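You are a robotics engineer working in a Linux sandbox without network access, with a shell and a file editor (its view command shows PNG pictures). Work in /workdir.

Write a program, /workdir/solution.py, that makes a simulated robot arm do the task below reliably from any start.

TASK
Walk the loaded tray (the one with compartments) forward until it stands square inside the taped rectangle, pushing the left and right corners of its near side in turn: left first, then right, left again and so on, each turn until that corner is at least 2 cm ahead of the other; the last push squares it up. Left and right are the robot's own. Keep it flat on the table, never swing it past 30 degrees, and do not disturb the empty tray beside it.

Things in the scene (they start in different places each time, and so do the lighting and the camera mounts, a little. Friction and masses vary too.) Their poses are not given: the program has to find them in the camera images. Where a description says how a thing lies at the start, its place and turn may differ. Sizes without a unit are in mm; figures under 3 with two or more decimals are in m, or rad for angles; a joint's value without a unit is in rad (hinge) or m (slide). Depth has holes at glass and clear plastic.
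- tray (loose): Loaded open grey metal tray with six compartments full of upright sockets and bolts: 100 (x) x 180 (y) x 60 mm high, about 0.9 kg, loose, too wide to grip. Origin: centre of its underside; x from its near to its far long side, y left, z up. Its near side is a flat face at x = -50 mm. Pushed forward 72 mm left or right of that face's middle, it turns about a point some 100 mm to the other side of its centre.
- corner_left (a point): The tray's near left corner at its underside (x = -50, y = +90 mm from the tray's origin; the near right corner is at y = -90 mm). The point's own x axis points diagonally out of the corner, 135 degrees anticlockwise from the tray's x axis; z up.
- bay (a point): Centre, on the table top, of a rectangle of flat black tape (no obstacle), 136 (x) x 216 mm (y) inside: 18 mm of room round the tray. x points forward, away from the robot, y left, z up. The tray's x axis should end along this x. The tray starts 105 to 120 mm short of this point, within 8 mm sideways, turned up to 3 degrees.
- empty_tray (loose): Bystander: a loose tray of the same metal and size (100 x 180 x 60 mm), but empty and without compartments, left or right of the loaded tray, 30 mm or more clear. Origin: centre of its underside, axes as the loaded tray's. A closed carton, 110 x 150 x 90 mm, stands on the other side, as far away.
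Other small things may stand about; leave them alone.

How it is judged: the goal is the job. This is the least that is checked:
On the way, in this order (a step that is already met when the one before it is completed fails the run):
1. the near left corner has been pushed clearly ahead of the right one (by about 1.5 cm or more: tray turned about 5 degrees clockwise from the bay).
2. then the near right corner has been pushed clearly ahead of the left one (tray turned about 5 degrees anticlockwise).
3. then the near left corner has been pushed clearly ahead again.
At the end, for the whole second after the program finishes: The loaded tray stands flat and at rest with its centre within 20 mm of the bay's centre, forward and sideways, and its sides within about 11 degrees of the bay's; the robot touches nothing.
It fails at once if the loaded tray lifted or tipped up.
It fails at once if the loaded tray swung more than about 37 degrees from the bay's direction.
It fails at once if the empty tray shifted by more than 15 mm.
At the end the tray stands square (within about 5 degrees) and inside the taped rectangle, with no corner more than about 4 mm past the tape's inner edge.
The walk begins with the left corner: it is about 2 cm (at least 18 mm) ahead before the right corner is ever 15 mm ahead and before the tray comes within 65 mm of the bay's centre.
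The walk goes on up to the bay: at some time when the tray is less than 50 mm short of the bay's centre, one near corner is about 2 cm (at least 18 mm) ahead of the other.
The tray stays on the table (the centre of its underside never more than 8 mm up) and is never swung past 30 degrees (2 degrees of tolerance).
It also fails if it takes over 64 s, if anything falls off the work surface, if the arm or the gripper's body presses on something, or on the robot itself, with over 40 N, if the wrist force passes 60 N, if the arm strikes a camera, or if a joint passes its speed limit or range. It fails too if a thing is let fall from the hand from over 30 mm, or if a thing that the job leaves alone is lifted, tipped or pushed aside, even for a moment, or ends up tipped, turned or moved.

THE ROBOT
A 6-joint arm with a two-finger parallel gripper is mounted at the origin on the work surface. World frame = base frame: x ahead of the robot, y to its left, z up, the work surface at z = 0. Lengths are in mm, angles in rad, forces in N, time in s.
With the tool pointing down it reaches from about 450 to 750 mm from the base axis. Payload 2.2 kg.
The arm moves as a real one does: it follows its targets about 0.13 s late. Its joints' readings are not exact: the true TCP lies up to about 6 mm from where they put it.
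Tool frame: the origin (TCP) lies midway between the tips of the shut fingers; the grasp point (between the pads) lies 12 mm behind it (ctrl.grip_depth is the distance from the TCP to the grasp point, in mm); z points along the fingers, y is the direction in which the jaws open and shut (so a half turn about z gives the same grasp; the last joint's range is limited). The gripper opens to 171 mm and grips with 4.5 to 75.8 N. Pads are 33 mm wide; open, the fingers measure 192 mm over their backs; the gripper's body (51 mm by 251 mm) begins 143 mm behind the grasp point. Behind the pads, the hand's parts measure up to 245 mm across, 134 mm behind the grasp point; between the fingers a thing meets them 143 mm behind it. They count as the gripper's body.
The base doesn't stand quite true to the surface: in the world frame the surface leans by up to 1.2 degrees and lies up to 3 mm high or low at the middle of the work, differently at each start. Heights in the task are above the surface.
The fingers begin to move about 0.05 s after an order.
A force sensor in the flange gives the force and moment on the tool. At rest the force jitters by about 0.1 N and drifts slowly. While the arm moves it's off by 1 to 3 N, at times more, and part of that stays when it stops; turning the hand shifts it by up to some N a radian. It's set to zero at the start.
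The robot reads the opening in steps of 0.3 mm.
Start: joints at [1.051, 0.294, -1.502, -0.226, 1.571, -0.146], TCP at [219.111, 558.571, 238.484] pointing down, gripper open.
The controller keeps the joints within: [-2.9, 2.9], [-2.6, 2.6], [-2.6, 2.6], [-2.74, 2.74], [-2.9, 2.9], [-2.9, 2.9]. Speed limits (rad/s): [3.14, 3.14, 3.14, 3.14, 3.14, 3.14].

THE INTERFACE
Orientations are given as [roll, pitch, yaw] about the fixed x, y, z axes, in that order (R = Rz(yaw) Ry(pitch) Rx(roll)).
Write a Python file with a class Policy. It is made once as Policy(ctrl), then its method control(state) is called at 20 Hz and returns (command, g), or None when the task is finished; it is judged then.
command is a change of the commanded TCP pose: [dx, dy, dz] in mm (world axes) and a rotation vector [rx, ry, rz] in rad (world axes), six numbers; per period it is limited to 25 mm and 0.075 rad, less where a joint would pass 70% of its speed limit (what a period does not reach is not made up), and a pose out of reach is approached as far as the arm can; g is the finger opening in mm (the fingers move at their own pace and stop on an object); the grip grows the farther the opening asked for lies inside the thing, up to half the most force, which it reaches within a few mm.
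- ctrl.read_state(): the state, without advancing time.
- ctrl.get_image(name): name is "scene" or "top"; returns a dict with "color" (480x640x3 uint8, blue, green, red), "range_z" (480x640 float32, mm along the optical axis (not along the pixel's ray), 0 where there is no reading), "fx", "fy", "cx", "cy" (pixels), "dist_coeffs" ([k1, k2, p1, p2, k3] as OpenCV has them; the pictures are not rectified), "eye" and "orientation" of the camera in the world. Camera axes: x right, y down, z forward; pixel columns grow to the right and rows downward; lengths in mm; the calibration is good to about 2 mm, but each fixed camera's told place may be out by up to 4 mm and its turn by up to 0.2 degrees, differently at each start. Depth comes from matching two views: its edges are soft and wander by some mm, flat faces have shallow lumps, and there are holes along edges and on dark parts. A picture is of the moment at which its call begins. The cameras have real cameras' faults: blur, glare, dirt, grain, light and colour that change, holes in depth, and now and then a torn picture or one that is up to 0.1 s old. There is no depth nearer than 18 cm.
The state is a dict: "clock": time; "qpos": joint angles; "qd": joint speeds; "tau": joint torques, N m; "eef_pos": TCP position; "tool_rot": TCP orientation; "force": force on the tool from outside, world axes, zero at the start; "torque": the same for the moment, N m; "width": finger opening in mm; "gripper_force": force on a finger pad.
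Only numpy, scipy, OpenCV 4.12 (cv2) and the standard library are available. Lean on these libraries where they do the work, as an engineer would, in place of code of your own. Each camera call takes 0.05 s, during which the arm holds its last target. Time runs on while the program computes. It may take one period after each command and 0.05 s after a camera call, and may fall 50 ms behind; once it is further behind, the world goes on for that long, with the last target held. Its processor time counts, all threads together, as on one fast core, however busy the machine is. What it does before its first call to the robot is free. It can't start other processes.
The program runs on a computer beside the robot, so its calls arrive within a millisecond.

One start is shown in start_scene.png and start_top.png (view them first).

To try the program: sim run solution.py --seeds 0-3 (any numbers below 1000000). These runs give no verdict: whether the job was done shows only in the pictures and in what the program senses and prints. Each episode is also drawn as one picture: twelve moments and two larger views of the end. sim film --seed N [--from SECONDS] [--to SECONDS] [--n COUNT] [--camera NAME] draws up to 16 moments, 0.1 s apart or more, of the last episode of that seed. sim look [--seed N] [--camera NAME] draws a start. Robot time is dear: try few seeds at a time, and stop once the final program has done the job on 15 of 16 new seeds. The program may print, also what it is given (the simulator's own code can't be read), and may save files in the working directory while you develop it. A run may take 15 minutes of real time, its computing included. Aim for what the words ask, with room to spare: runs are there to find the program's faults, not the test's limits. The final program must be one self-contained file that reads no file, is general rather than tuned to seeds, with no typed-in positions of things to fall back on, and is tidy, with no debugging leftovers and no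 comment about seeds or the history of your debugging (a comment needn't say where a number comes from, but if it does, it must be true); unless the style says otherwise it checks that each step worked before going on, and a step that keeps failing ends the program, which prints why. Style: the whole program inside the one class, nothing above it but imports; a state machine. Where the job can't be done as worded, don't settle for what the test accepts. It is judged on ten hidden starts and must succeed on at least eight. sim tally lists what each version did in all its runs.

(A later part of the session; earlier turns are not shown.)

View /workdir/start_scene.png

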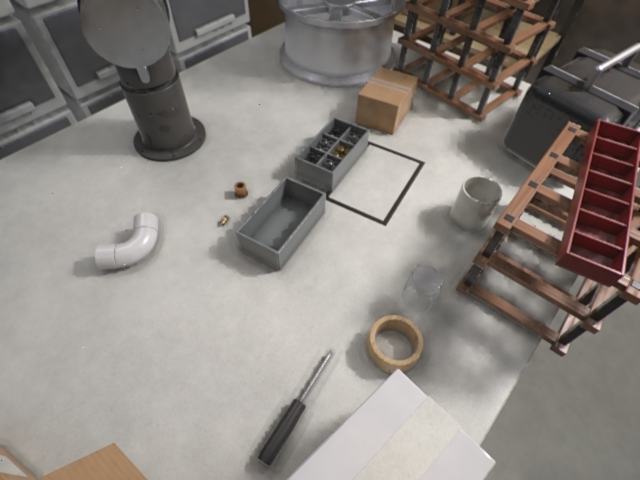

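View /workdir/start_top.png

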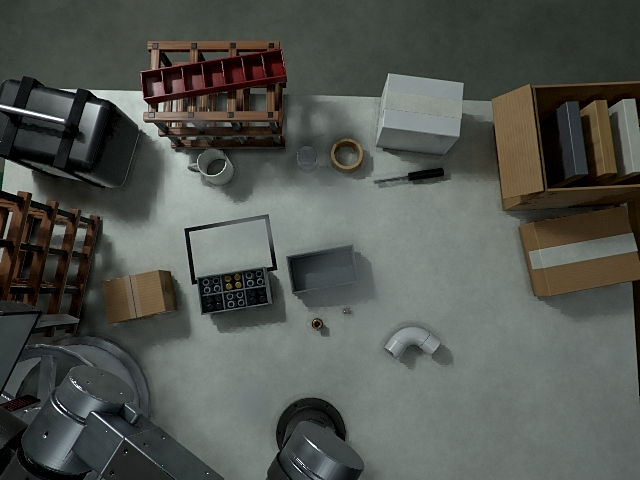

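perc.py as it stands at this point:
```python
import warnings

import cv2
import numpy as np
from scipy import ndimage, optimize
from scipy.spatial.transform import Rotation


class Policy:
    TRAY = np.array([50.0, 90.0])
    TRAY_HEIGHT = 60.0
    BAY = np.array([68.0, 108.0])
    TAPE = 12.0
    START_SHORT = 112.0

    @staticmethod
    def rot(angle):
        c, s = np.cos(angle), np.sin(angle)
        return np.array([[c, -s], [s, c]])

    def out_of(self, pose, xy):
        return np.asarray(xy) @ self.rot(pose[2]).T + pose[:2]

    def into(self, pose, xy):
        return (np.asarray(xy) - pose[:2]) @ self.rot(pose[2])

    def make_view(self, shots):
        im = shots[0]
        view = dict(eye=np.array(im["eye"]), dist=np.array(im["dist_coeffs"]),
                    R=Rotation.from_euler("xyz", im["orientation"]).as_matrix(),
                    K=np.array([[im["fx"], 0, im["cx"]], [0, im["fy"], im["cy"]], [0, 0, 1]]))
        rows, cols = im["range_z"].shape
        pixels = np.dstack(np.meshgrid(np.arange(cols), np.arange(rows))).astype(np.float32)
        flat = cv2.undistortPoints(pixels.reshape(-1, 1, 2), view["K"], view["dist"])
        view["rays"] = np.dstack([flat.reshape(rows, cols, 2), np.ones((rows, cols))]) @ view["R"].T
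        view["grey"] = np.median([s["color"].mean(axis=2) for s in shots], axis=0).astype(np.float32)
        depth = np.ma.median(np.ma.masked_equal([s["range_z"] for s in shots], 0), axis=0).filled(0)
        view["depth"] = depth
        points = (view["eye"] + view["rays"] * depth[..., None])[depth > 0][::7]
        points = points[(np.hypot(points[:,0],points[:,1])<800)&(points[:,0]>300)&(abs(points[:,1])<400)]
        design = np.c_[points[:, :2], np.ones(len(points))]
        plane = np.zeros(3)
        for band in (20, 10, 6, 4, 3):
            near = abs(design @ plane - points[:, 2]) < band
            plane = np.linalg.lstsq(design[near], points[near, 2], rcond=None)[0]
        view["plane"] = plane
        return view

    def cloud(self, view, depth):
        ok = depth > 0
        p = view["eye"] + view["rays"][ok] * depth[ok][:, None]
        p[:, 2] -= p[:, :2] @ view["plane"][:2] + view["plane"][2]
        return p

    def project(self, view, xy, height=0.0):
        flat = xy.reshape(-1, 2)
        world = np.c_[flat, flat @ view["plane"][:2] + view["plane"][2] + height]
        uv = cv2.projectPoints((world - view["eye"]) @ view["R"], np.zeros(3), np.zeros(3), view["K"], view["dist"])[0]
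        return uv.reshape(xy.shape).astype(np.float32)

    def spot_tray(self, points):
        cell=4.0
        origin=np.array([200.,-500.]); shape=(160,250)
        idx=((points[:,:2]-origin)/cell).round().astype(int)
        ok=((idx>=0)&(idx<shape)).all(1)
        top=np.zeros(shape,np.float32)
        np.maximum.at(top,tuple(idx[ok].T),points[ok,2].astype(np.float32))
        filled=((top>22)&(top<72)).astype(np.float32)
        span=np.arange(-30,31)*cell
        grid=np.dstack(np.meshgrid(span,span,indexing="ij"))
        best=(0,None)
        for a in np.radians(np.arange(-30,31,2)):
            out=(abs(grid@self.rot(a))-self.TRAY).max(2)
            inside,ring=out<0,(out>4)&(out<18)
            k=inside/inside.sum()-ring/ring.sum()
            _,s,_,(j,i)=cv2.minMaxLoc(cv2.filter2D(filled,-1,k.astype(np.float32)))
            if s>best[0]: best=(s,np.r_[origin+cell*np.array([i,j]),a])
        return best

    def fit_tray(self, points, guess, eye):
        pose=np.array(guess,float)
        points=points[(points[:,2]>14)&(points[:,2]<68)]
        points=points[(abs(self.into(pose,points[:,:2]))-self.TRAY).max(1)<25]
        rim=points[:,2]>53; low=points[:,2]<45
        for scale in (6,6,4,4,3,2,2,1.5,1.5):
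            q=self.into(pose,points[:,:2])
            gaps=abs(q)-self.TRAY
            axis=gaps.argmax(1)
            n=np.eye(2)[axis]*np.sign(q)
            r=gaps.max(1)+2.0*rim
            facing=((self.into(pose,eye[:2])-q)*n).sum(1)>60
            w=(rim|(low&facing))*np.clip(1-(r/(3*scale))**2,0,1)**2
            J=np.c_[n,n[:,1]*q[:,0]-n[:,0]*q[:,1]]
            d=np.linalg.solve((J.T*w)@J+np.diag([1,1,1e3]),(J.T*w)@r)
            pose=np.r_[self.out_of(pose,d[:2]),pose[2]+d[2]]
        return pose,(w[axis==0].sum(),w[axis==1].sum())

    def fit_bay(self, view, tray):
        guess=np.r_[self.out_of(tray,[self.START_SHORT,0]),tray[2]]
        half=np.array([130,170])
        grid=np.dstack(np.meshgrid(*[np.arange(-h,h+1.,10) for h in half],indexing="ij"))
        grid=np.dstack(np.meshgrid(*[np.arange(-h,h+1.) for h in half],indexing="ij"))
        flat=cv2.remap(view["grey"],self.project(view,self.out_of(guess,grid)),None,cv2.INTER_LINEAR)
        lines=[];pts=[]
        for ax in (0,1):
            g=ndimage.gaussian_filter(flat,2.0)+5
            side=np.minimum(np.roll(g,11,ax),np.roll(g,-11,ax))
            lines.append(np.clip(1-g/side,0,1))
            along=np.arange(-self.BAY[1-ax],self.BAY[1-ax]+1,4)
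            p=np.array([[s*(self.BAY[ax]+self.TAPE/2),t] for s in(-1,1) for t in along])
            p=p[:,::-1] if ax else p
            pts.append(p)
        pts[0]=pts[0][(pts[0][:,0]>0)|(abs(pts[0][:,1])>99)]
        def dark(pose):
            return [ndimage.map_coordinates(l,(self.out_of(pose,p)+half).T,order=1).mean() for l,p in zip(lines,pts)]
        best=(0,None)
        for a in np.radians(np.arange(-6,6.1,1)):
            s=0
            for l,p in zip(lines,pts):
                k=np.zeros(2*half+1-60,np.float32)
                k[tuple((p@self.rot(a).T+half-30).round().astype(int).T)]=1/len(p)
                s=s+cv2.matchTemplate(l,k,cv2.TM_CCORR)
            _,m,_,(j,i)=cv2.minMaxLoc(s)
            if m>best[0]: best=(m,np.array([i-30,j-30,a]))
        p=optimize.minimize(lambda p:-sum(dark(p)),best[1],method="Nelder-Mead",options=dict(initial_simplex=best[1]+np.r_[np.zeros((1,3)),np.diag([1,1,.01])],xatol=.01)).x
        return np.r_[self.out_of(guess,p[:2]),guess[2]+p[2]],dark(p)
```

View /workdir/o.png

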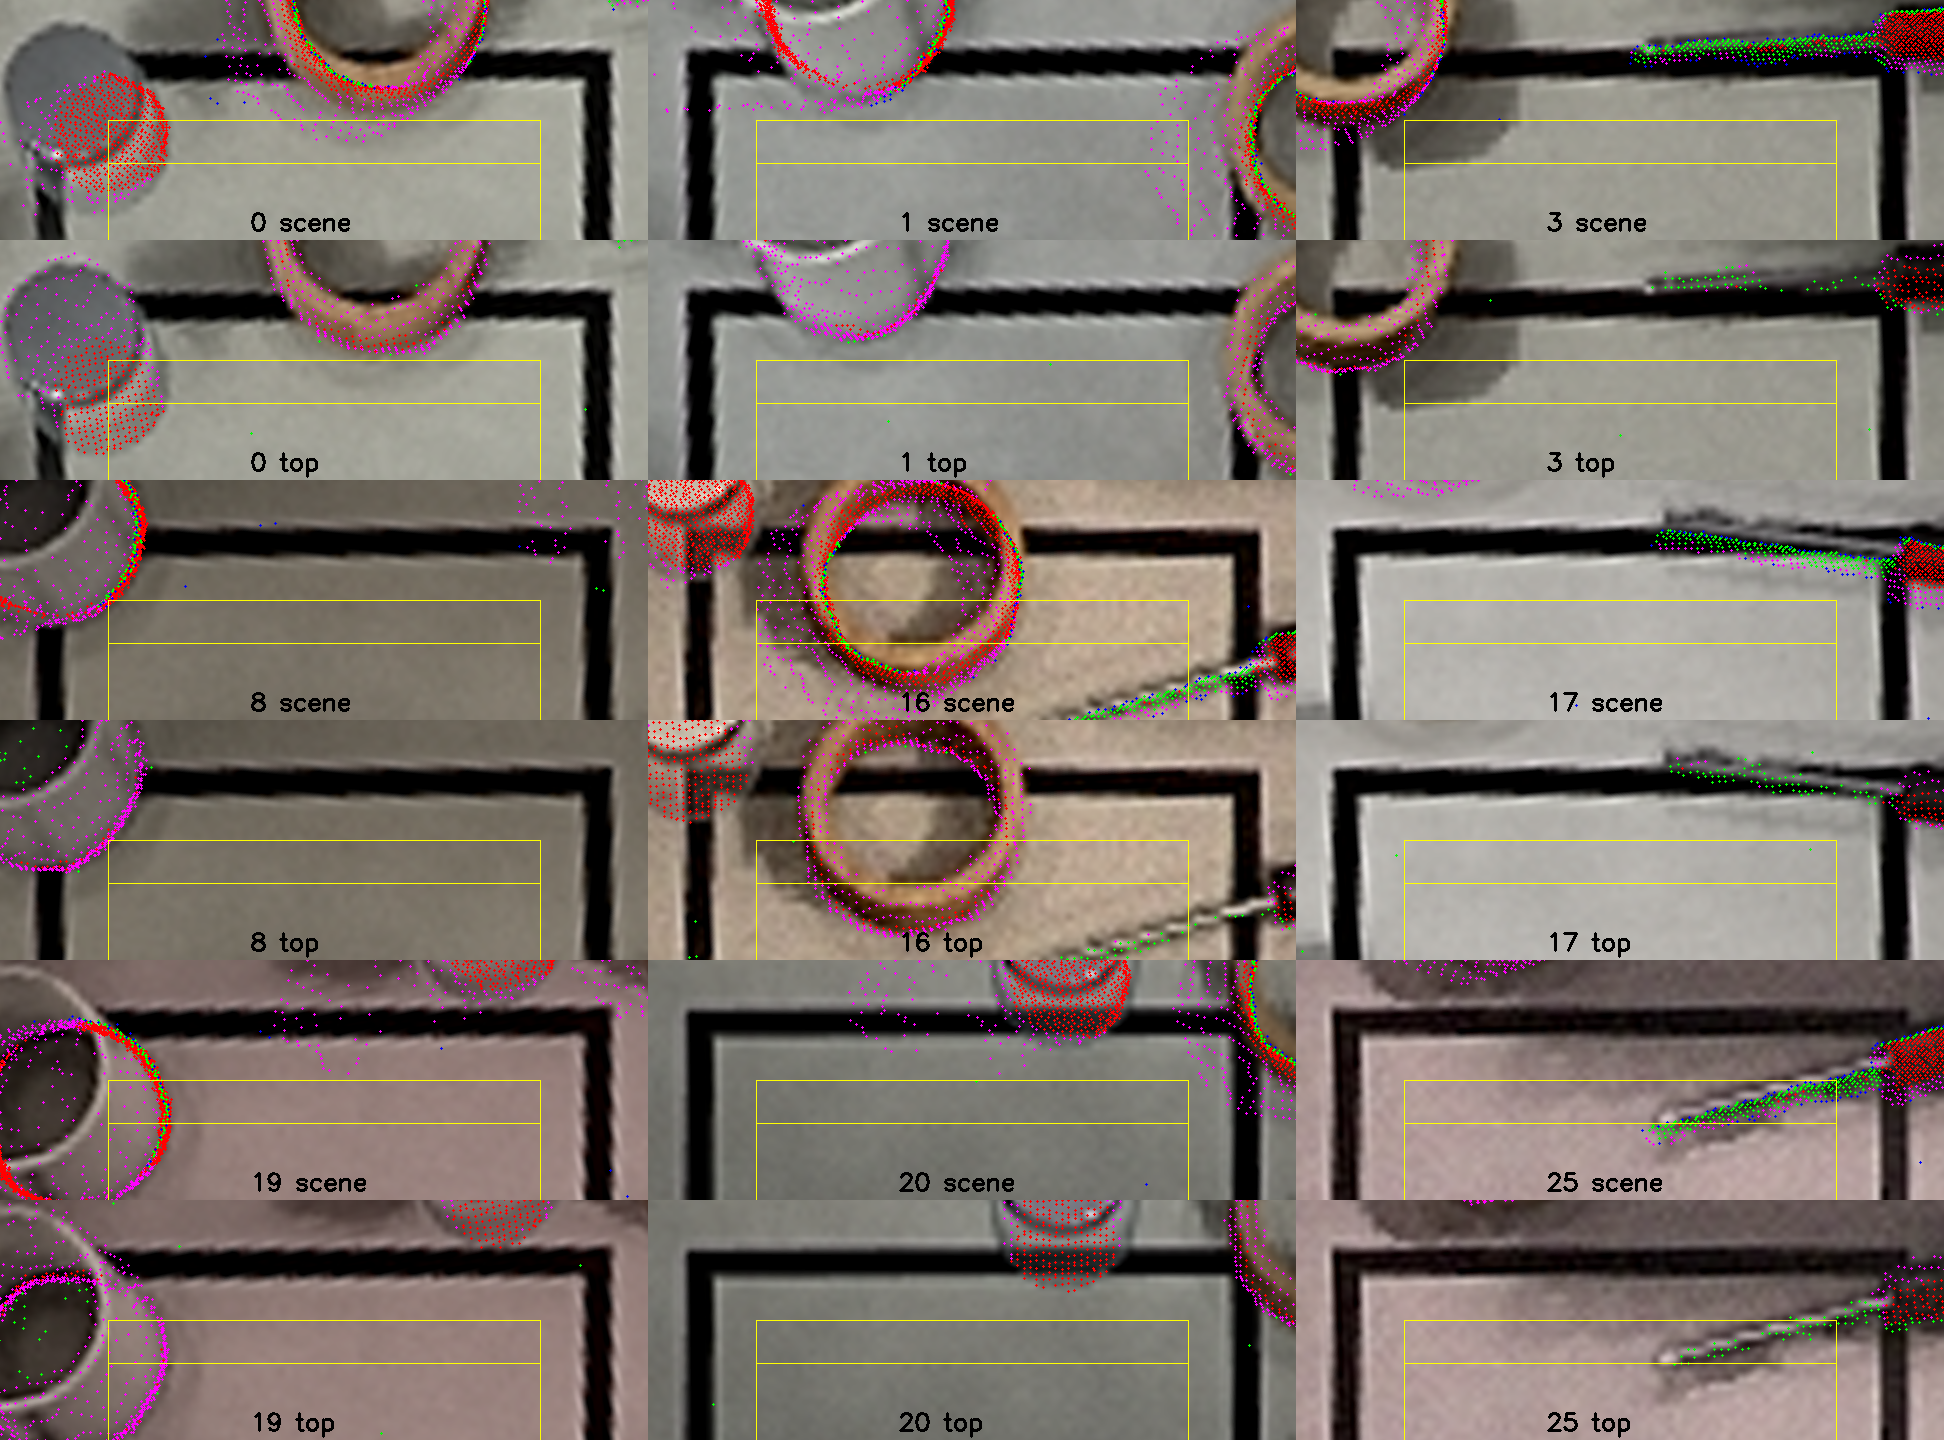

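```bash
cd /workdir; cat > solution.py <<'E'
import cv2
import numpy as np
from scipy import ndimage, optimize
from scipy.spatial import cKDTree
from scipy.spatial.transform import Rotation


class Policy:
    """Walks the loaded tray into the taped bay with the shut fingers.

    survey -> travel -> (push -> travel -> check -> travel)* -> finish

    Both cameras find the tray, the bay and the bystanders. The scene camera,
    which the hand does not block, then follows the tray through every push.
    A pose is (x, y, angle) in mm and rad. The tray's pose and the goal are in
    the bay's frame. A cloud's third column is the height above the table.
    """

    # The things: half sizes (x, y), tape width, the tray's usual way to the bay.
    TRAY = np.array([50.0, 90.0])
    BAY = np.array([68.0, 108.0])
    TAPE = 12.0
    START_SHORT = 112.0

    # The walk.
    LEFT = 1
    PUSH_OFFSET = 72.0                  # from the middle of the near side
    PIVOT = 100.0                       # advance per radian of turn, until measured
    MIN_SWINGS = 3                      # left, right, left; then the squaring push
    MIN_LEAD = 22.0                     # accepted lead of the pushed corner
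    MIN_SWING = np.radians(7.8)
    EASY_SWING = np.radians(9.0)
    MAX_SWING = np.radians(15.0)
    SWING_LIMIT = np.radians(22.0)
    SQUARE = np.radians(1.0)
    SQUARE_LIMIT = np.radians(3.0)
    MIN_CLEARANCE = 3.0                 # between the tray and any bystander

    # The hand.
    FINGER_HALF = 16.5
    STANDOFF = 16.0
    PUSH_HEIGHT = 20.0
    MAX_PUSH_HEIGHT = 42.0
    HOVER_HEIGHT = 120.0
    FAST, SLOW, PUSH_SPEED, CREEP = 250.0, 100.0, 28.0, 4.0     # mm/s
    PERIOD = 0.05
    LAG = 0.13
    FORCE_LIMIT = 25.0
    TRIES = 3
    STEP_TIMEOUT = 12.0

    def __init__(self, ctrl):
        self.ctrl = ctrl
        self.steps = {"survey": self.survey, "travel": self.travel, "push": self.push,
                      "check": self.check, "finish": self.finish}
        self.step, self.after_travel, self.route = "survey", None, []
        self.state, self.clock, self.step_began = None, 0.0, 0.0
        self.pending = np.zeros(6)      # motion ordered that the arm has yet to make
        self.force_zero = np.zeros(3)
        self.scene = self.plane = self.bay = self.bystanders = None
        self.tray = self.goal = None
        self.blocked = False
        self.height = self.PUSH_HEIGHT
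        self.side, self.swings_left = self.LEFT, self.MIN_SWINGS
        self.pivot, self.trace = self.PIVOT, []
        self.tries = self.misses = 0
        self.failure = None

    def control(self, state):
        self.pending *= np.exp((self.clock - state["clock"]) / self.LAG)
        self.state, self.clock = state, state["clock"]
        if self.step in ("travel", "push"):
            self.watch()
        command = self.steps[self.step]()
        if self.step == "done":
            return None
        command = np.zeros(6) if command is None else command
        self.pending += command
        return command, 0.0

    # ---------------------------------------------------------------- states
    # Each returns this period's motion, or None to hold still.

    def survey(self):
        """Find everything, plan the walk and set off for the left corner."""
        problem = self.read_scene() or self.choose_push_height()
        if problem:
            self.tries += 1
            if self.tries >= self.TRIES:
                self.failure = problem
                self.enter("finish")
            return
        self.tries = 0
        self.choose_goal()
        print(f"Tray at {self.describe(self.tray)}; goal {self.goal.round(1)} mm.")
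        hand = self.state["eef_pos"]
        above = self.behind(self.side, self.HOVER_HEIGHT)
        cruise = hand[2] + 40.0
        self.go([(np.r_[hand[:2], cruise], self.SLOW),
                 (np.r_[above[:2], cruise], self.FAST),
                 (above, self.FAST),
                 (self.behind(self.side, self.height), self.SLOW)], "push")

    def travel(self):
        """Follow the route, settling at its last point."""
        point, speed = self.route[0]
        tolerance = 5.0 if len(self.route) > 1 else 2.0
        if np.linalg.norm(point - self.state["eef_pos"]) < tolerance:
            self.route.pop(0)
            if not self.route:
                self.force_zero = np.array(self.state["force"])
                self.enter(self.after_travel)
        return self.servo(point, speed)

    def push(self):
        """Push one corner until the tray is seen at this push's angle."""
        if not self.track():
            if self.misses > 10:
                self.give_up("lost sight of the tray")
            return None
        self.trace.append(self.tray)
        if abs(self.tray[2]) > self.SWING_LIMIT:
            return self.give_up("the tray is swinging too far")
        turn_left = self.side * self.tray[2] + self.swing()
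        if turn_left < np.radians(0.2):
            return self.go([(self.backed_off(self.height), self.SLOW)], "check")

        # The fingers follow the corner's arc, slanted to steer the tray sideways.
        steer = np.clip((self.goal[1] - self.tray[1]) / 40.0, -0.2, 0.2)
        lever = self.pivot + self.PUSH_OFFSET
        slant = (self.side * self.TRAY[0] + steer * self.pivot) / lever
        heading = self.rot(self.bay[2] + self.tray[2]) @ [1.0, slant]
        speed = np.clip(1.8 * lever * turn_left, self.CREEP, self.PUSH_SPEED)
        command = self.servo(self.over_table(self.state["eef_pos"][:2], self.height), self.SLOW)
        command[:2] = heading * speed * 2 * self.PERIOD     # the picture takes a period too
        return command

    def check(self):
        """With the fingers off the tray, judge the push; repeat it or go on."""
        if not self.track(pictures=3):
            if self.misses >= self.TRIES:
                self.give_up("lost sight of the tray")
            return
        name = "left" if self.side == self.LEFT else "right"
        lead = -self.side * 2 * self.TRAY[1] * np.sin(self.tray[2])
        print(f"Pushed {name}: lead {lead:.0f} mm, tray at {self.describe(self.tray)}.")
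        worked = lead >= self.MIN_LEAD if self.swings_left else self.side * self.tray[2] < self.SQUARE
        if not worked:
            self.tries += 1
            if self.tries >= self.TRIES:
                self.give_up(f"the {name} corner does not come forward")
            else:
                self.go([(self.behind(self.side, self.height), self.SLOW)], "push")
        elif self.swings_left:
            self.learn_pivot()
            self.side, self.swings_left, self.tries = -self.side, self.swings_left - 1, 0
            self.go([(self.behind(self.side, self.height), self.SLOW)], "push")
        else:
            self.go([(self.behind(self.side, self.HOVER_HEIGHT), self.SLOW)], "finish")

    def finish(self):
        """Take a last look and say how it ended."""
        problem = self.failure or self.final_problem()
        if problem:
            print(f"NOT DONE: {problem}.")
        else:
            print(f"Done: tray at {self.describe(self.tray)}, "
                  f"{self.tape_margin(self.tray):.0f} mm inside the tape, "
                  f"{self.clearance(self.tray):.0f} mm from the nearest thing.")
        self.enter("done")

    # ------------------------------------------------- transitions and checks

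    def enter(self, step):
        self.step, self.step_began = step, self.clock

    def go(self, route, then):
        self.route, self.after_travel = route, then
        self.enter("travel")

    def watch(self):
        force = np.linalg.norm(self.state["force"] - self.force_zero)
        if self.clock - self.step_began > self.STEP_TIMEOUT:
            self.give_up(f"the {self.step} step did not reach its end")
        elif force > self.FORCE_LIMIT and not self.failure:
            self.give_up(f"the hand met {force:.0f} N in the {self.step} step")

    def give_up(self, why):
        """Withdraw the hand and end; end at once if withdrawing fails too."""
        if self.failure:
            self.enter("finish")
            return
        self.failure = why
        clear = self.backed_off(self.height) if self.step == "push" else self.state["eef_pos"]
        self.go([(clear, self.SLOW), (clear + [0, 0, self.HOVER_HEIGHT], self.SLOW)], "finish")

    def final_problem(self):
        if not any(self.track(pictures=3) for _ in range(self.TRIES)):
            return "the tray's last pose could not be seen"
        if abs(self.tray[2]) < self.SQUARE_LIMIT and self.tape_margin(self.tray) >= 0:
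            return None
        if self.blocked:
            return (f"a thing that must be left alone stands in the bay; stopped the tray "
                    f"{self.clearance(self.tray):.0f} mm from it, at {self.describe(self.tray)}")
        return f"the tray is not square inside the tape, but at {self.describe(self.tray)}"

    @staticmethod
    def describe(pose):
        return f"x {pose[0]:.1f} mm, y {pose[1]:.1f} mm, {np.degrees(pose[2]):.1f} deg"

    # -------------------------------------------------------------- planning

    def choose_goal(self):
        """Aim at the bay's centre, or as far off it as the bystanders require."""
        def merit(goal):
            room = min(self.tape_margin(np.r_[goal, 0.0]),
                       self.approach_clearance(goal) - self.MIN_CLEARANCE, 10.0)
            return room - 0.01 * abs(goal[0]) - 0.1 * abs(goal[1])

        options = [np.array([x, y]) for x in np.arange(-17.0, 1.0) for y in np.arange(-12.0, 13.0, 3.0)]
        free = [goal for goal in options if self.approach_clearance(goal) >= self.MIN_CLEARANCE]
        self.blocked = not free
        if free:
            self.goal = max(free, key=merit)
        else:
            self.goal = np.zeros(2)
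            while self.goal[0] > self.tray[0] and self.approach_clearance(self.goal) < 2 * self.MIN_CLEARANCE:
                self.goal[0] -= 1.0
        self.swings_left = max(self.MIN_SWINGS, int(self.turn_to_spend() / (2 * self.EASY_SWING)))

    def choose_push_height(self):
        """Keep the fingertips above anything that lies behind the tray."""
        x, y = self.into(self.tray, self.bystanders[:, :2]).T
        back = self.TRAY[0] + self.STANDOFF + 2 * self.FINGER_HALF + 15.0
        in_way = (x < -self.TRAY[0]) & (x > -back) & (abs(y) < self.TRAY[1] + 10.0)
        self.height = max(self.PUSH_HEIGHT, self.bystanders[in_way, 2].max(initial=0.0) + 12.0)
        return "no room for the fingers behind the tray" if self.height > self.MAX_PUSH_HEIGHT else None

    def turn_to_spend(self):
        """The turning, beyond squaring up, that carries the tray to the goal."""
        return (self.goal[0] - self.tray[0]) / self.pivot - self.side * self.tray[2]

    def swing(self):
        """How far past square this push goes: each swing is made, then undone."""
        if not self.swings_left:
            return 0.0
        return np.clip(self.turn_to_spend() / (2 * self.swings_left), self.MIN_SWING, self.MAX_SWING)

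    def learn_pivot(self):
        advance, _, turn = self.tray - self.trace[0]
        self.pivot = (self.pivot + np.clip(abs(advance / turn), 60.0, 150.0)) / 2
        self.trace = []

    def tape_margin(self, pose):
        corners = self.out_of(pose, self.TRAY * [[1, 1], [1, -1], [-1, 1], [-1, -1]])
        return (self.BAY - abs(corners)).min()

    def clearance(self, pose):
        outside = np.maximum(abs(self.into(pose, self.bystanders[:, :2])) - self.TRAY, 0.0)
        return np.hypot(*outside.T).min(initial=100.0)

    def approach_clearance(self, goal):
        """The least clearance at the goal and in the swings that lead up to it."""
        poses = [np.r_[goal, 0.0]] + [
            np.array([goal[0] - back * self.PIVOT * self.EASY_SWING, goal[1], side * self.EASY_SWING])
            for back in (1, 2, 3) for side in (-1, 1)]
        return min(self.clearance(pose) for pose in poses)

    # ---------------------------------------------------------------- motion

    def servo(self, point, speed):
        """One period's move towards a point, tool down and facing along the bay."""
        wanted = Rotation.from_euler("xyz", [np.pi, 0.0, self.bay[2]])
        turn = (wanted * Rotation.from_euler("xyz", self.state["tool_rot"]).inv()).as_rotvec()
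        move = 0.35 * (np.r_[point - self.state["eef_pos"], turn] - self.pending)
        ramp = min(1.0, 0.2 + (self.clock - self.step_began) / 0.3)
        for part, limit in ((move[:3], speed), (move[3:], 0.6)):
            part /= max(1.0, np.linalg.norm(part) / (ramp * limit * self.PERIOD))
        return move

    def over_table(self, xy, height):
        return np.r_[xy, self.plane @ np.r_[xy, 1.0] + height]

    def behind(self, side, height):
        """The world point from which the push on a corner begins."""
        spot = [-(self.TRAY[0] + self.FINGER_HALF + self.STANDOFF), side * self.PUSH_OFFSET]
        return self.over_table(self.out_of(self.bay, self.out_of(self.tray, spot)), height)

    def backed_off(self, height):
        """The world point straight back from the tray's near side."""
        back = self.rot(self.bay[2] + self.tray[2]) @ [-self.STANDOFF, 0.0]
        return self.over_table(self.state["eef_pos"][:2] + back, height)

    # ------------------------------------------------------------ perception

    def read_scene(self):
        """Find the table, tray, bay and bystanders; returns what went wrong, if anything."""
        scene, top = views = self.take_view("scene"), self.take_view("top")
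        clouds = [self.cloud(view, view["depth"]) for view in views]
        tray = self.fit_tray(clouds[0], self.spot_tray(np.vstack(clouds)), scene["eye"])
        if tray is None:
            return "the loaded tray was not found"
        # Each camera measures against its own sight of the tape, so its mounting error cancels.
        for view in views:
            view["bay"] = self.fit_bay(view, tray)
            if view["bay"] is None:
                return "the taped rectangle was not found"
        if (abs(scene["bay"] - top["bay"]) > [16.0, 16.0, np.radians(2.0)]).any():
            return "the cameras disagree about the taped rectangle"
        self.scene = scene
        self.bay = (scene["bay"] + top["bay"]) / 2
        self.plane = (scene["plane"] + top["plane"]) / 2
        self.tray = np.r_[self.into(scene["bay"], tray[:2]), tray[2] - scene["bay"][2]]
        self.bystanders = self.find_bystanders(scene, top)
        lane = self.out_of(scene["bay"], [[x, y] for x in (-200, 100) for y in (-140, 140)])
        u, v, w, h = cv2.boundingRect(np.vstack([self.project(scene, lane, z) for z in (0, 70)]))
        scene["lane"] = np.s_[max(v, 0):v + h, max(u, 0):u + w]
        return None

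    def take_view(self, name):
        """A camera's model, the median of a few pictures and the table's plane in them."""
        shots = [self.ctrl.get_image(name) for _ in range(5)]
        shot = shots[0]
        view = {"eye": np.array(shot["eye"]), "dist": np.array(shot["dist_coeffs"]),
                "R": Rotation.from_euler("xyz", shot["orientation"]).as_matrix(),
                "K": np.array([[shot["fx"], 0, shot["cx"]], [0, shot["fy"], shot["cy"]], [0, 0, 1]])}
        rows, cols = shot["range_z"].shape
        pixels = np.dstack(np.meshgrid(np.arange(cols), np.arange(rows))).astype(np.float32)
        flat = cv2.undistortPoints(pixels.reshape(-1, 1, 2), view["K"], view["dist"])
        view["rays"] = np.dstack([flat.reshape(rows, cols, 2), np.ones((rows, cols))]) @ view["R"].T
        greys = [cv2.cvtColor(s["color"], cv2.COLOR_BGR2GRAY) for s in shots]
        view["grey"] = np.median(greys, axis=0).astype(np.float32)
        depths = np.ma.masked_equal([s["range_z"] for s in shots], 0)
        view["depth"] = np.ma.median(depths, axis=0).filled(0).astype(np.float32)

        view["plane"] = np.zeros(3)
        points = self.cloud(view, view["depth"])[::7]
        points = points[(points[:, 0] > 300) & (abs(points[:, 1]) < 400) & (np.hypot(*points[:, :2].T) < 800)]
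        design = np.c_[points[:, :2], np.ones(len(points))]
        for band in (20, 10, 6, 4, 3):
            near = abs(design @ view["plane"] - points[:, 2]) < band
            view["plane"] = np.linalg.lstsq(design[near], points[near, 2], rcond=None)[0]
        return view

    def spot_tray(self, points):
        """Rough pose of the one tray-sized patch within reach that is filled to tray height."""
        cell, origin, shape = 4.0, np.array([150.0, -600.0]), (175, 300)
        index = ((points[:, :2] - origin) / cell).round().astype(int)
        on_map = ((index >= 0) & (index < shape)).all(axis=1)
        heights = np.zeros(shape)
        np.maximum.at(heights, tuple(index[on_map].T), points[on_map, 2])
        filled = ((heights > 22) & (heights < 72)).astype(np.float32)
        matches = []
        for angle in np.radians(np.arange(-40, 41, 2)):
            gap = (abs(cell * self.grid([30, 30]) @ self.rot(angle)) - self.TRAY).max(axis=2)
            inside, around = gap < 0, (gap > 4) & (gap < 18)
            kernel = (inside / inside.sum() - around / around.sum()).astype(np.float32)
            _, score, _, (col, row) = cv2.minMaxLoc(cv2.filter2D(filled, -1, kernel))
            matches.append((score, origin[0] + cell * row, origin[1] + cell * col, angle))
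        return np.array(max(matches)[1:])

    def fit_tray(self, points, pose, eye):
        """Refine a pose on the rim and the walls that face the camera; None if too little fits."""
        points = points[(points[:, 2] > 14) & (points[:, 2] < 68)]
        points = points[(abs(self.into(pose, points[:, :2])) - self.TRAY).max(axis=1) < 25]
        rim, wall = points[:, 2] > 53, points[:, 2] < 45
        for reach in (18, 18, 12, 12, 9, 6, 6, 4.5, 4.5):
            local = self.into(pose, points[:, :2])
            gaps = abs(local) - self.TRAY
            normal = np.eye(2)[gaps.argmax(axis=1)] * np.sign(local)
            residual = gaps.max(axis=1) + 2.0 * rim         # the rim's crest lies inside the outline
            facing = ((self.into(pose, eye[:2]) - local) * normal).sum(axis=1) > 60
            weight = (rim | (wall & facing)) * np.clip(1 - (residual / reach) ** 2, 0, 1) ** 2
            jacobian = np.c_[normal, normal[:, 1] * local[:, 0] - normal[:, 0] * local[:, 1]]
            weighted = jacobian.T * weight
            change = np.linalg.solve(weighted @ jacobian + np.diag([1, 1, 1e3]), weighted @ residual)
            pose = np.r_[self.out_of(pose, change[:2]), pose[2] + change[2]]
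        return pose if (weight @ abs(normal) > [150, 40]).all() else None

    def fit_bay(self, view, tray):
        """Match the tape's outline to thin dark lines ahead of the tray; None if they are absent."""
        guess = np.r_[self.out_of(tray, [self.START_SHORT, 0.0]), tray[2]]
        half, search = np.array([130, 170]), 30
        pixels = self.project(view, self.out_of(guess, self.grid(half)), 0.0)
        table = ndimage.gaussian_filter(cv2.remap(view["grey"], pixels, None, cv2.INTER_LINEAR), 2.0) + 5
        ridges = []
        for axis in (0, 1):
            beside = np.minimum(*[np.roll(table, sign * int(self.TAPE), axis) for sign in (-1, 1)])
            ridges.append(np.clip(1 - table / beside, 0, 1))
        mid_x, mid_y = self.BAY + self.TAPE / 2
        long_sides = [[x, y] for x in (-mid_x, mid_x) for y in np.arange(-self.BAY[1], self.BAY[1] + 1, 4)
                      if x > 0 or abs(y) > self.TRAY[1] + 9]        # the tray hides the rest
        short_sides = [[x, y] for y in (-mid_y, mid_y) for x in np.arange(-self.BAY[0], self.BAY[0] + 1, 4)]
        strips = list(zip(ridges, (long_sides, short_sides)))

        def darkness(pose):
            return [ndimage.map_coordinates(ridge, (self.out_of(pose, line) + half).T, order=1).mean()
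                    for ridge, line in strips]

        matches = []
        for angle in np.radians(np.arange(-6, 7)):
            scores = 0
            for ridge, line in strips:
                template = np.zeros(2 * (half - search) + 1, np.float32)
                cells = self.out_of(np.r_[half - search, angle], line).round().astype(int)
                template[tuple(cells.T)] = 1 / len(line)
                scores = scores + cv2.matchTemplate(ridge, template, cv2.TM_CCORR)
            _, score, _, (col, row) = cv2.minMaxLoc(scores)
            matches.append((score, row - search, col - search, angle))
        start = np.array(max(matches)[1:])
        simplex = start + np.vstack([np.zeros(3), np.diag([1.0, 1.0, 0.01])])
        pose = optimize.minimize(lambda p: -sum(darkness(p)), start, method="Nelder-Mead",
                                 options={"initial_simplex": simplex, "xatol": 0.01}).x
        if min(darkness(pose)) < 0.08:
            return None
        return np.r_[self.out_of(guess, pose[:2]), guess[2] + pose[2]]

    def find_bystanders(self, scene, top):
        """The cloud, in the bay's frame, of all but the loaded tray that stands near the walk."""
        # In the slanted view, depth edges smear into false points behind things.
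        window = np.ones((3, 3), np.uint8)
        patched = np.where(scene["depth"] > 0, scene["depth"], cv2.dilate(scene["depth"], window))
        smooth = cv2.morphologyEx(patched, cv2.MORPH_GRADIENT, window) < 14
        clouds = []
        for view, depth, floor in ((scene, scene["depth"] * smooth, 8.0), (top, top["depth"], 13.0)):
            points = self.cloud(view, depth)
            points = points[(points[:, 2] > floor) & (points[:, 2] < 150)]
            clouds.append(np.c_[self.into(view["bay"], points[:, :2]), points[:, 2]])
        points = np.vstack(clouds)
        near = (points[:, 0] > -260) & (points[:, 0] < 100) & (abs(points[:, 1]) < 150)
        own = (abs(self.into(self.tray, points[:, :2])) < self.TRAY + 16).all(axis=1)
        points = points[near & ~own]
        neighbours = cKDTree(points[:, :2]).query_ball_point(points[:, :2], 4.0, return_length=True)
        return points[neighbours >= 5]

    def track(self, pictures=1):
        """Update the tray's pose from the scene camera; False if no picture gave a credible one."""
        view, bay = self.scene, self.scene["bay"]
        hand = self.into(self.bay, self.state["eef_pos"][:2])
        poses = []
        for _ in range(pictures):
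            points = self.cloud(view, self.ctrl.get_image("scene")["range_z"], view["lane"])
            points[:, :2] = self.into(bay, points[:, :2])
            points = points[np.hypot(*(points[:, :2] - hand).T) > 35]
            pose = self.fit_tray(points, self.tray, self.into(bay, view["eye"][:2]))
            if pose is not None and (abs(pose - self.tray) < [12.0, 12.0, np.radians(6.0)]).all():
                poses.append(pose)
        if poses:
            self.tray = np.median(poses, axis=0)
        self.misses = 0 if poses else self.misses + 1
        return bool(poses)

    # -------------------------------------------------------------- geometry

    @staticmethod
    def cloud(view, depth, window=np.s_[:, :]):
        depth = depth[window]
        points = view["eye"] + view["rays"][window][depth > 0] * depth[depth > 0][:, None]
        points[:, 2] -= points[:, :2] @ view["plane"][:2] + view["plane"][2]
        return points

    @staticmethod
    def project(view, xy, height):
        """The pixels of points at a height above the table."""
        flat = xy.reshape(-1, 2)
        world = np.c_[flat, flat @ view["plane"][:2] + view["plane"][2] + height]
        pixels, _ = cv2.projectPoints((world - view["eye"]) @ view["R"], np.zeros(3), np.zeros(3),
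                                      view["K"], view["dist"])
        return pixels.reshape(xy.shape).astype(np.float32)

    @staticmethod
    def grid(half):
        return np.dstack(np.meshgrid(*[np.arange(-h, h + 1.0) for h in half], indexing="ij"))

    @staticmethod
    def rot(angle):
        return np.array([[np.cos(angle), -np.sin(angle)], [np.sin(angle), np.cos(angle)]])

    def into(self, pose, xy):
        return (np.asarray(xy) - pose[:2]) @ self.rot(pose[2])

    def out_of(self, pose, xy):
        return np.asarray(xy) @ self.rot(pose[2]).T + pose[:2]
E
cat > dbg_tail.py <<'E'

import pickle
Base=Policy
class Policy(Base):
    log=None
    def control(s,st):
        if s.log is None: s.log=[];s.ims=[]
        step=s.step
        r=Base.control(s,st)
        s.log.append((step,st,None if s.tray is None else s.tray.copy(),s.side,s.misses,r))
        if step in('check','finish'): s.ims.append({c:s.ctrl.get_image(c) for c in('top','scene')})
        if r is None:
            n='data/log_%d.pkl'%s.bay[0];print(n,s.bay,s.height);pickle.dump((s.log,s.ims,s.bay,s.plane),open(n,'wb'))
        return r
E
cat solution.py dbg_tail.py > dbg.py; sim run dbg.py --seeds 4-5; ls pics
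```

```text
seed 4: ran (23.55 s, 0.55 s of it while the program computed)
  peaks (forces smoothed over 0.04 s; joint_speed as a share of its limit): {'wrist_N': 4.15, 'joint_speed': 0.38}
  printed:
    Tray at x -110.5 mm, y -1.6 mm, -1.8 deg; goal [0. 0.] mm.
    Pushed left: lead 36 mm, tray at x -101.1 mm, y -3.1 mm, -11.6 deg.
    NOT DONE: the travel step did not reach its end.
    data/log_554.pkl [ 5.54905828e+02  8.72158798e+00 -1.87388104e-01] 20.0
seed 5: ran (28.52 s, 0.57 s of it while the program computed)
  peaks (forces smoothed over 0.04 s; joint_speed as a share of its limit): {'wrist_N': 4.54, 'joint_speed': 0.34}
  printed:
    Tray at x -118.3 mm, y -2.5 mm, -2.5 deg; goal [0. 0.] mm.
    Pushed left: lead 41 mm, tray at x -108.4 mm, y -4.4 mm, -13.1 deg.
    Pushed right: lead 48 mm, tray at x -77.3 mm, y 1.2 mm, 15.5 deg.
    Pushed left: lead 47 mm, tray at x -47.7 mm, y -1.2 mm, -15.2 deg.
    Pushed right: lead 0 mm, tray at x -35.1 mm, y -1.9 mm, 0.1 deg.
    NOT DONE: the tray is not square inside the tape, but at x -34.9 mm, y -2.0 mm, 0.0 deg.
    data/log_620.pkl [ 6.20167570e+02  7.70587458e+01 -9.56017975e-02] 20.0
seed 4 drawn, picture: /workdir/pics/film_30_4.png
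seed 5 drawn, picture: /workdir/pics/film_30_5.png
2 run
film_30_4.png
film_30_5.png
```

View /workdir/pics/film_30_5.png

```bash
cd /workdir; cat > l.py <<'E'
import pickle,sys,numpy as np
from solution import Policy
P=Policy(None);np.set_printoptions(precision=1,suppress=True,linewidth=220)
log,ims,bay,pl=pickle.load(open(sys.argv[1],'rb'))
for step,st,tr,side,m,r in log[::int(sys.argv[2])]:
    if tr is None or st['clock']>float(sys.argv[3]): continue
    e=st['eef_pos'];print('%.1f'%st['clock'],step,e,P.into(tr,P.into(bay,e[:2])),tr*[1,1,57.3],'F',st['force'][:2]@P.rot(bay[2]+tr[2]),st['force'][2].round(1),' '.join('%.2f'%q for q in st['qpos']),m)
E
python3 l.py data/log_554.pkl 8 14; python3 l.py data/log_620.pkl 5 99 | grep push
```

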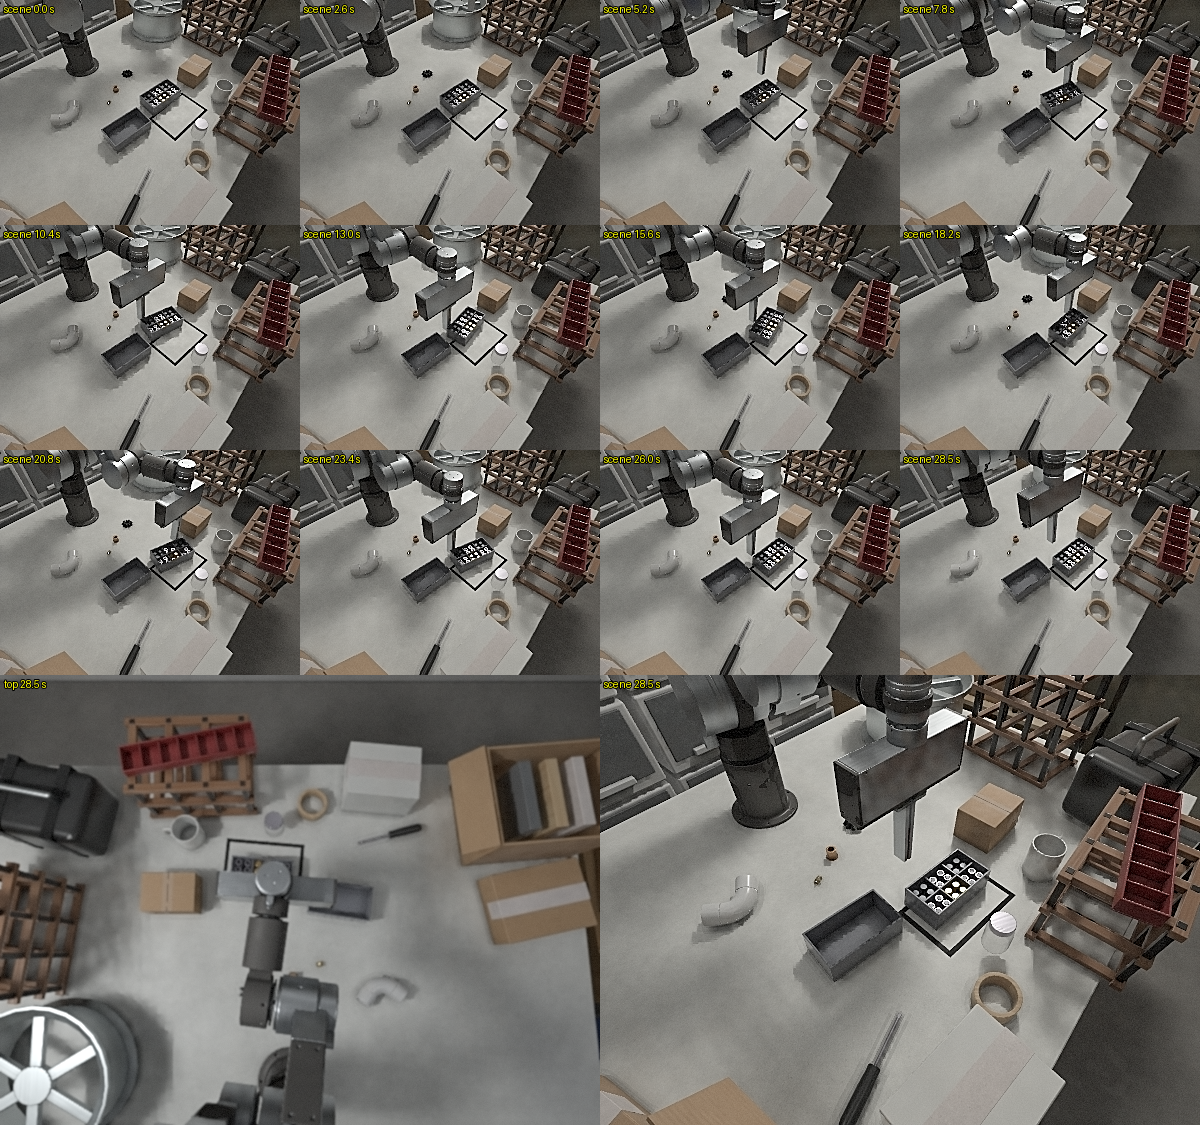

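```text
0.0 survey [218.1 557.1 237.2] [-337.4  467.3] [-110.5   -1.6   -1.8] F [0. 0.] 0.0 1.05 0.29 -1.50 -0.22 1.57 -0.15 0
1.4 travel [218.8 558.  261.1] [-337.   468.3] [-110.5   -1.6   -1.8] F [1.6 1.2] -0.8 1.05 0.28 -1.44 -0.15 1.57 -0.01 0
1.9 travel [224.6 537.1 274. ] [-326.8  449.2] [-110.5   -1.6   -1.8] F [0.8 3.4] -1.0 1.02 0.22 -1.46 -0.11 1.57 0.20 0
2.2 travel [259.4 444.6 277.5] [-272.7  366.4] [-110.5   -1.6   -1.8] F [-1.   0.9] 0.0 0.87 0.00 -1.71 -0.14 1.57 0.29 0
2.6 travel [294.6 351.3 278.3] [-218.1  283. ] [-110.5   -1.6   -1.8] F [-0.7  2.1] 2.0 0.68 -0.19 -1.87 -0.12 1.57 0.34 0
3.0 travel [329.3 257.4 278.1] [-163.9  198.9] [-110.5   -1.6   -1.8] F [-0.5  3. ] -2.5 0.45 -0.33 -1.98 -0.08 1.57 0.35 0
3.5 travel [363.7 163.6 277.6] [-109.9  114.8] [-110.5   -1.6   -1.8] F [2.6 3.7] 0.3 0.20 -0.39 -2.02 -0.05 1.57 0.34 0
3.9 travel [379.2 120.4 275.7] [-85.4  75.9] [-110.5   -1.6   -1.8] F [-0.5  4.4] 0.4 0.09 -0.39 -2.02 -0.05 1.57 0.26 0
4.2 travel [380.6 118.8 205.8] [-83.7  74.7] [-110.5   -1.6   -1.8] F [-0.2  3.4] -1.9 0.08 -0.34 -2.23 -0.32 1.57 0.27 0
4.7 travel [378.4 115.8 126.8] [-85.2  71.2] [-110.5   -1.6   -1.8] F [0.4 4.1] -1.6 0.07 -0.18 -2.44 -0.68 1.57 0.26 0
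5.0 travel [384.  115.8 108. ] [-79.7  72.5] [-110.5   -1.6   -1.8] F [0.2 5.2] -0.6 0.07 -0.10 -2.47 -0.80 1.57 0.26 0
5.5 travel [383.2 115.7  68. ] [-80.4  72.2] [-110.5   -1.6   -1.8] F [-0.4  3.4] -0.9 0.07 0.07 -2.54 -1.04 1.57 0.26 0
5.8 travel [380.8 115.6  28.9] [-82.8  71.6] [-110.5   -1.6   -1.8] F [-0.8  3.4] -1.0 0.07 0.27 -2.58 -1.28 1.57 0.26 0
6.5 push [390.1 116.9  23.7] [-73.7  74.9] [-110.6   -1.5   -1.7] F [-0.1  4.2] -0.3 0.07 0.32 -2.55 -1.30 1.57 0.26 0
7.3 push [413.  118.7  23.3] [-65.8  76. ] [-104.8   -2.4   -7.7] F [-0.   4.5] -0.5 0.08 0.36 -2.47 -1.26 1.57 0.26 0
8.0 travel [421.1 118.6  23.3] [-67.3  74.6] [-100.8   -3.5  -11.5] F [0.1 5.2] -0.1 0.07 0.37 -2.44 -1.24 1.57 0.26 0
8.6 travel [407.  124.6  23.8] [-82.5  74.2] [-101.1   -3.1  -11.6] F [-1.1  5.8] -0.6 0.09 0.35 -2.49 -1.27 1.57 0.28 0
9.0 travel [392.5  89.5  23.9] [-82.6  36.3] [-101.1   -3.1  -11.6] F [-0.2  4.3] -0.7 0.01 0.31 -2.57 -1.31 1.57 0.19 0
9.4 travel [387.   54.2  25.7] [-74.2   1.5] [-101.1   -3.1  -11.6] F [-1.6  4.6] 0.0 -0.09 0.28 -2.60 -1.30 1.57 0.10 0
9.8 travel [386.7  22.7  27.8] [-62.5 -27.7] [-101.1   -3.1  -11.6] F [-0.4  3.7] 0.9 -0.17 0.25 -2.60 -1.27 1.57 0.02 0
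10.2 travel [385.3  -0.6  30. ] [-54.9 -49.8] [-101.1   -3.1  -11.6] F [-1.8  6. ] 0.5 -0.23 0.23 -2.60 -1.25 1.57 -0.04 0
10.6 travel [383.5  -9.1  30.8] [-53.3 -58.3] [-101.1   -3.1  -11.6] F [-1.7  4.7] -0.2 -0.25 0.22 -2.60 -1.23 1.57 -0.06 0
11.0 travel [383.2 -11.1  31.2] [-52.9 -60.3] [-101.1   -3.1  -11.6] F [-1.6  5.1] -0.4 -0.26 0.22 -2.60 -1.23 1.57 -0.07 0
11.4 travel [383.1 -11.5  31.3] [-52.8 -60.7] [-101.1   -3.1  -11.6] F [-2.   5.1] 0.1 -0.26 0.22 -2.60 -1.23 1.57 -0.07 0
11.8 travel [383.  -11.7  31.3] [-52.8 -60.9] [-101.1   -3.1  -11.6] F [-1.4  4.8] 0.3 -0.26 0.22 -2.60 -1.23 1.57 -0.07 0
12.2 travel [383.  -11.6  31.3] [-52.9 -60.9] [-101.1   -3.1  -11.6] F [-0.9  4.6] 0.1 -0.26 0.22 -2.60 -1.22 1.57 -0.07 0
12.6 travel [383.  -11.5  31.3] [-52.9 -60.7] [-101.1   -3.1  -11.6] F [-0.7  4.6] 0.1 -0.26 0.22 -2.60 -1.22 1.57 -0.07 0
13.0 travel [383.  -11.5  31.3] [-52.9 -60.8] [-101.1   -3.1  -11.6] F [-0.9  4.7] 0.4 -0.26 0.22 -2.60 -1.22 1.57 -0.07 0
13.4 travel [383.  -11.5  31.3] [-52.9 -60.8] [-101.1   -3.1  -11.6] F [-0.8  4.5] 0.4 -0.26 0.22 -2.60 -1.22 1.57 -0.07 0
13.8 travel [383.  -11.5  31.3] [-52.9 -60.8] [-101.1   -3.1  -11.6] F [-0.9  4.8] 0.4 -0.26 0.22 -2.60 -1.22 1.57 -0.07 0
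6.2 push [435.1 169.9  24.4] [-77.8  73.3] [-118.2   -1.5   -2.2] F [ 2.9 -0.7] 0.1 0.18 0.41 -2.34 -1.19 1.57 0.28 0
6.7 push [448.5 172.6  21.6] [-68.2  77.2] [-117.3   -3.    -3.9] F [ 2.3 -1.2] 0.3 0.18 0.45 -2.28 -1.16 1.57 0.28 0
7.2 push [463.  174.8  22.2] [-68.6  74.8] [-111.1   -3.2  -10. ] F [ 2.3 -0.4] -0.7 0.18 0.47 -2.23 -1.13 1.57 0.28 0
7.7 push [469.  174.8  22.2] [-68.3  74.3] [-108.8   -4.3  -12.3] F [ 1.8 -0.4] -0.5 0.18 0.48 -2.21 -1.12 1.57 0.28 0
10.6 push [412.   41.   20.1] [-81.7 -70.9] [-108.4   -4.9  -12.9] F [3.  0.4] -0.6 -0.11 0.35 -2.53 -1.31 1.57 -0.02 0
11.1 push [423.9  33.   19.4] [-69.1 -74.6] [-108.    -4.2  -12.1] F [ 2.4 -0.1] 0.1 -0.13 0.37 -2.49 -1.28 1.57 -0.03 0
11.6 push [436.3  25.1  19.8] [-69.1 -71.8] [-102.    -4.8   -5.8] F [ 2.7 -0.3] -0.2 -0.14 0.39 -2.45 -1.26 1.57 -0.05 0
12.1 push [449.6  18.6  19.7] [-68.4 -70.1] [-96.3  -3.9   0.4] F [ 3.4 -1. ] 0.2 -0.15 0.41 -2.40 -1.24 1.57 -0.06 0
12.6 push [463.1  13.9  19.3] [-69.1 -68.4] [-88.6  -2.8   5.9] F [ 2.4 -1.8] -0.0 -0.16 0.43 -2.35 -1.21 1.57 -0.06 0
13.1 push [476.9  10.2  19.4] [-69.8 -67.1] [-81.5  -0.4  11.7] F [ 1.9 -1.4] -1.7 -0.16 0.45 -2.30 -1.18 1.57 -0.07 0
13.6 push [483.6   8.7  19.3] [-69.7 -66.6] [-78.3   0.7  14.3] F [ 1.5 -1.8] -0.4 -0.16 0.46 -2.28 -1.17 1.57 -0.07 0
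17.1 push [456.6 145.4  21.8] [-75.5  73.1] [-77.5   1.4  15.1] F [ 2.8 -1.6] -0.1 0.12 0.45 -2.29 -1.17 1.57 0.22 0
17.6 push [469.1 152.5  21.4] [-70.1  74.3] [-74.1   1.7  11.4] F [ 1.8 -1.7] -0.3 0.14 0.47 -2.24 -1.14 1.57 0.23 0
18.1 push [482.9 158.4  21.9] [-68.5  72.2] [-69.2   2.7   5.6] F [ 2.8 -1.5] -0.8 0.14 0.49 -2.18 -1.11 1.57 0.24 0
18.6 push [496.9 162.7  21.7] [-67.2  71.1] [-63.9   2.1  -0.2] F [ 2.6 -0.2] 0.3 0.15 0.52 -2.13 -1.08 1.57 0.24 0
19.1 push [511.2 165.6  21.8] [-67.3  69.4] [-57.6   1.4  -6.3] F [2.1 0.1] -0.7 0.15 0.55 -2.07 -1.05 1.57 0.25 0
19.6 push [525.4 167.5  21.9] [-67.3  68.3] [-51.3   0.2 -12. ] F [2.8 0.5] -0.5 0.15 0.57 -2.01 -1.02 1.57 0.24 0
20.1 push [531.1 167.3  21.9] [-68.5  67.1] [-48.8  -1.3 -15.2] F [ 1.5 -0.5] -0.8 0.15 0.58 -1.99 -1.00 1.57 0.24 0
23.0 push [473.8  39.8  20.4] [-77.5 -72.8] [-48.2  -1.1 -15.2] F [ 3.5 -0. ] 0.6 -0.10 0.44 -2.31 -1.18 1.57 -0.01 0
23.5 push [484.6  30.2  19.3] [-68.8 -75.2] [-46.5  -1.7 -13. ] F [1.8 0.1] -0.4 -0.12 0.46 -2.27 -1.16 1.57 -0.02 0
24.0 push [496.6  21.1  19.7] [-68.5 -74.4] [-41.   -1.6  -6.7] F [ 1.8 -1.2] -0.3 -0.13 0.48 -2.23 -1.14 1.57 -0.04 0
24.5 push [507.5  14.7  19.6] [-67.6 -73.1] [-36.6  -1.6  -1.6] F [ 1.8 -0.8] 0.4 -0.14 0.50 -2.18 -1.12 1.57 -0.05 0
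```

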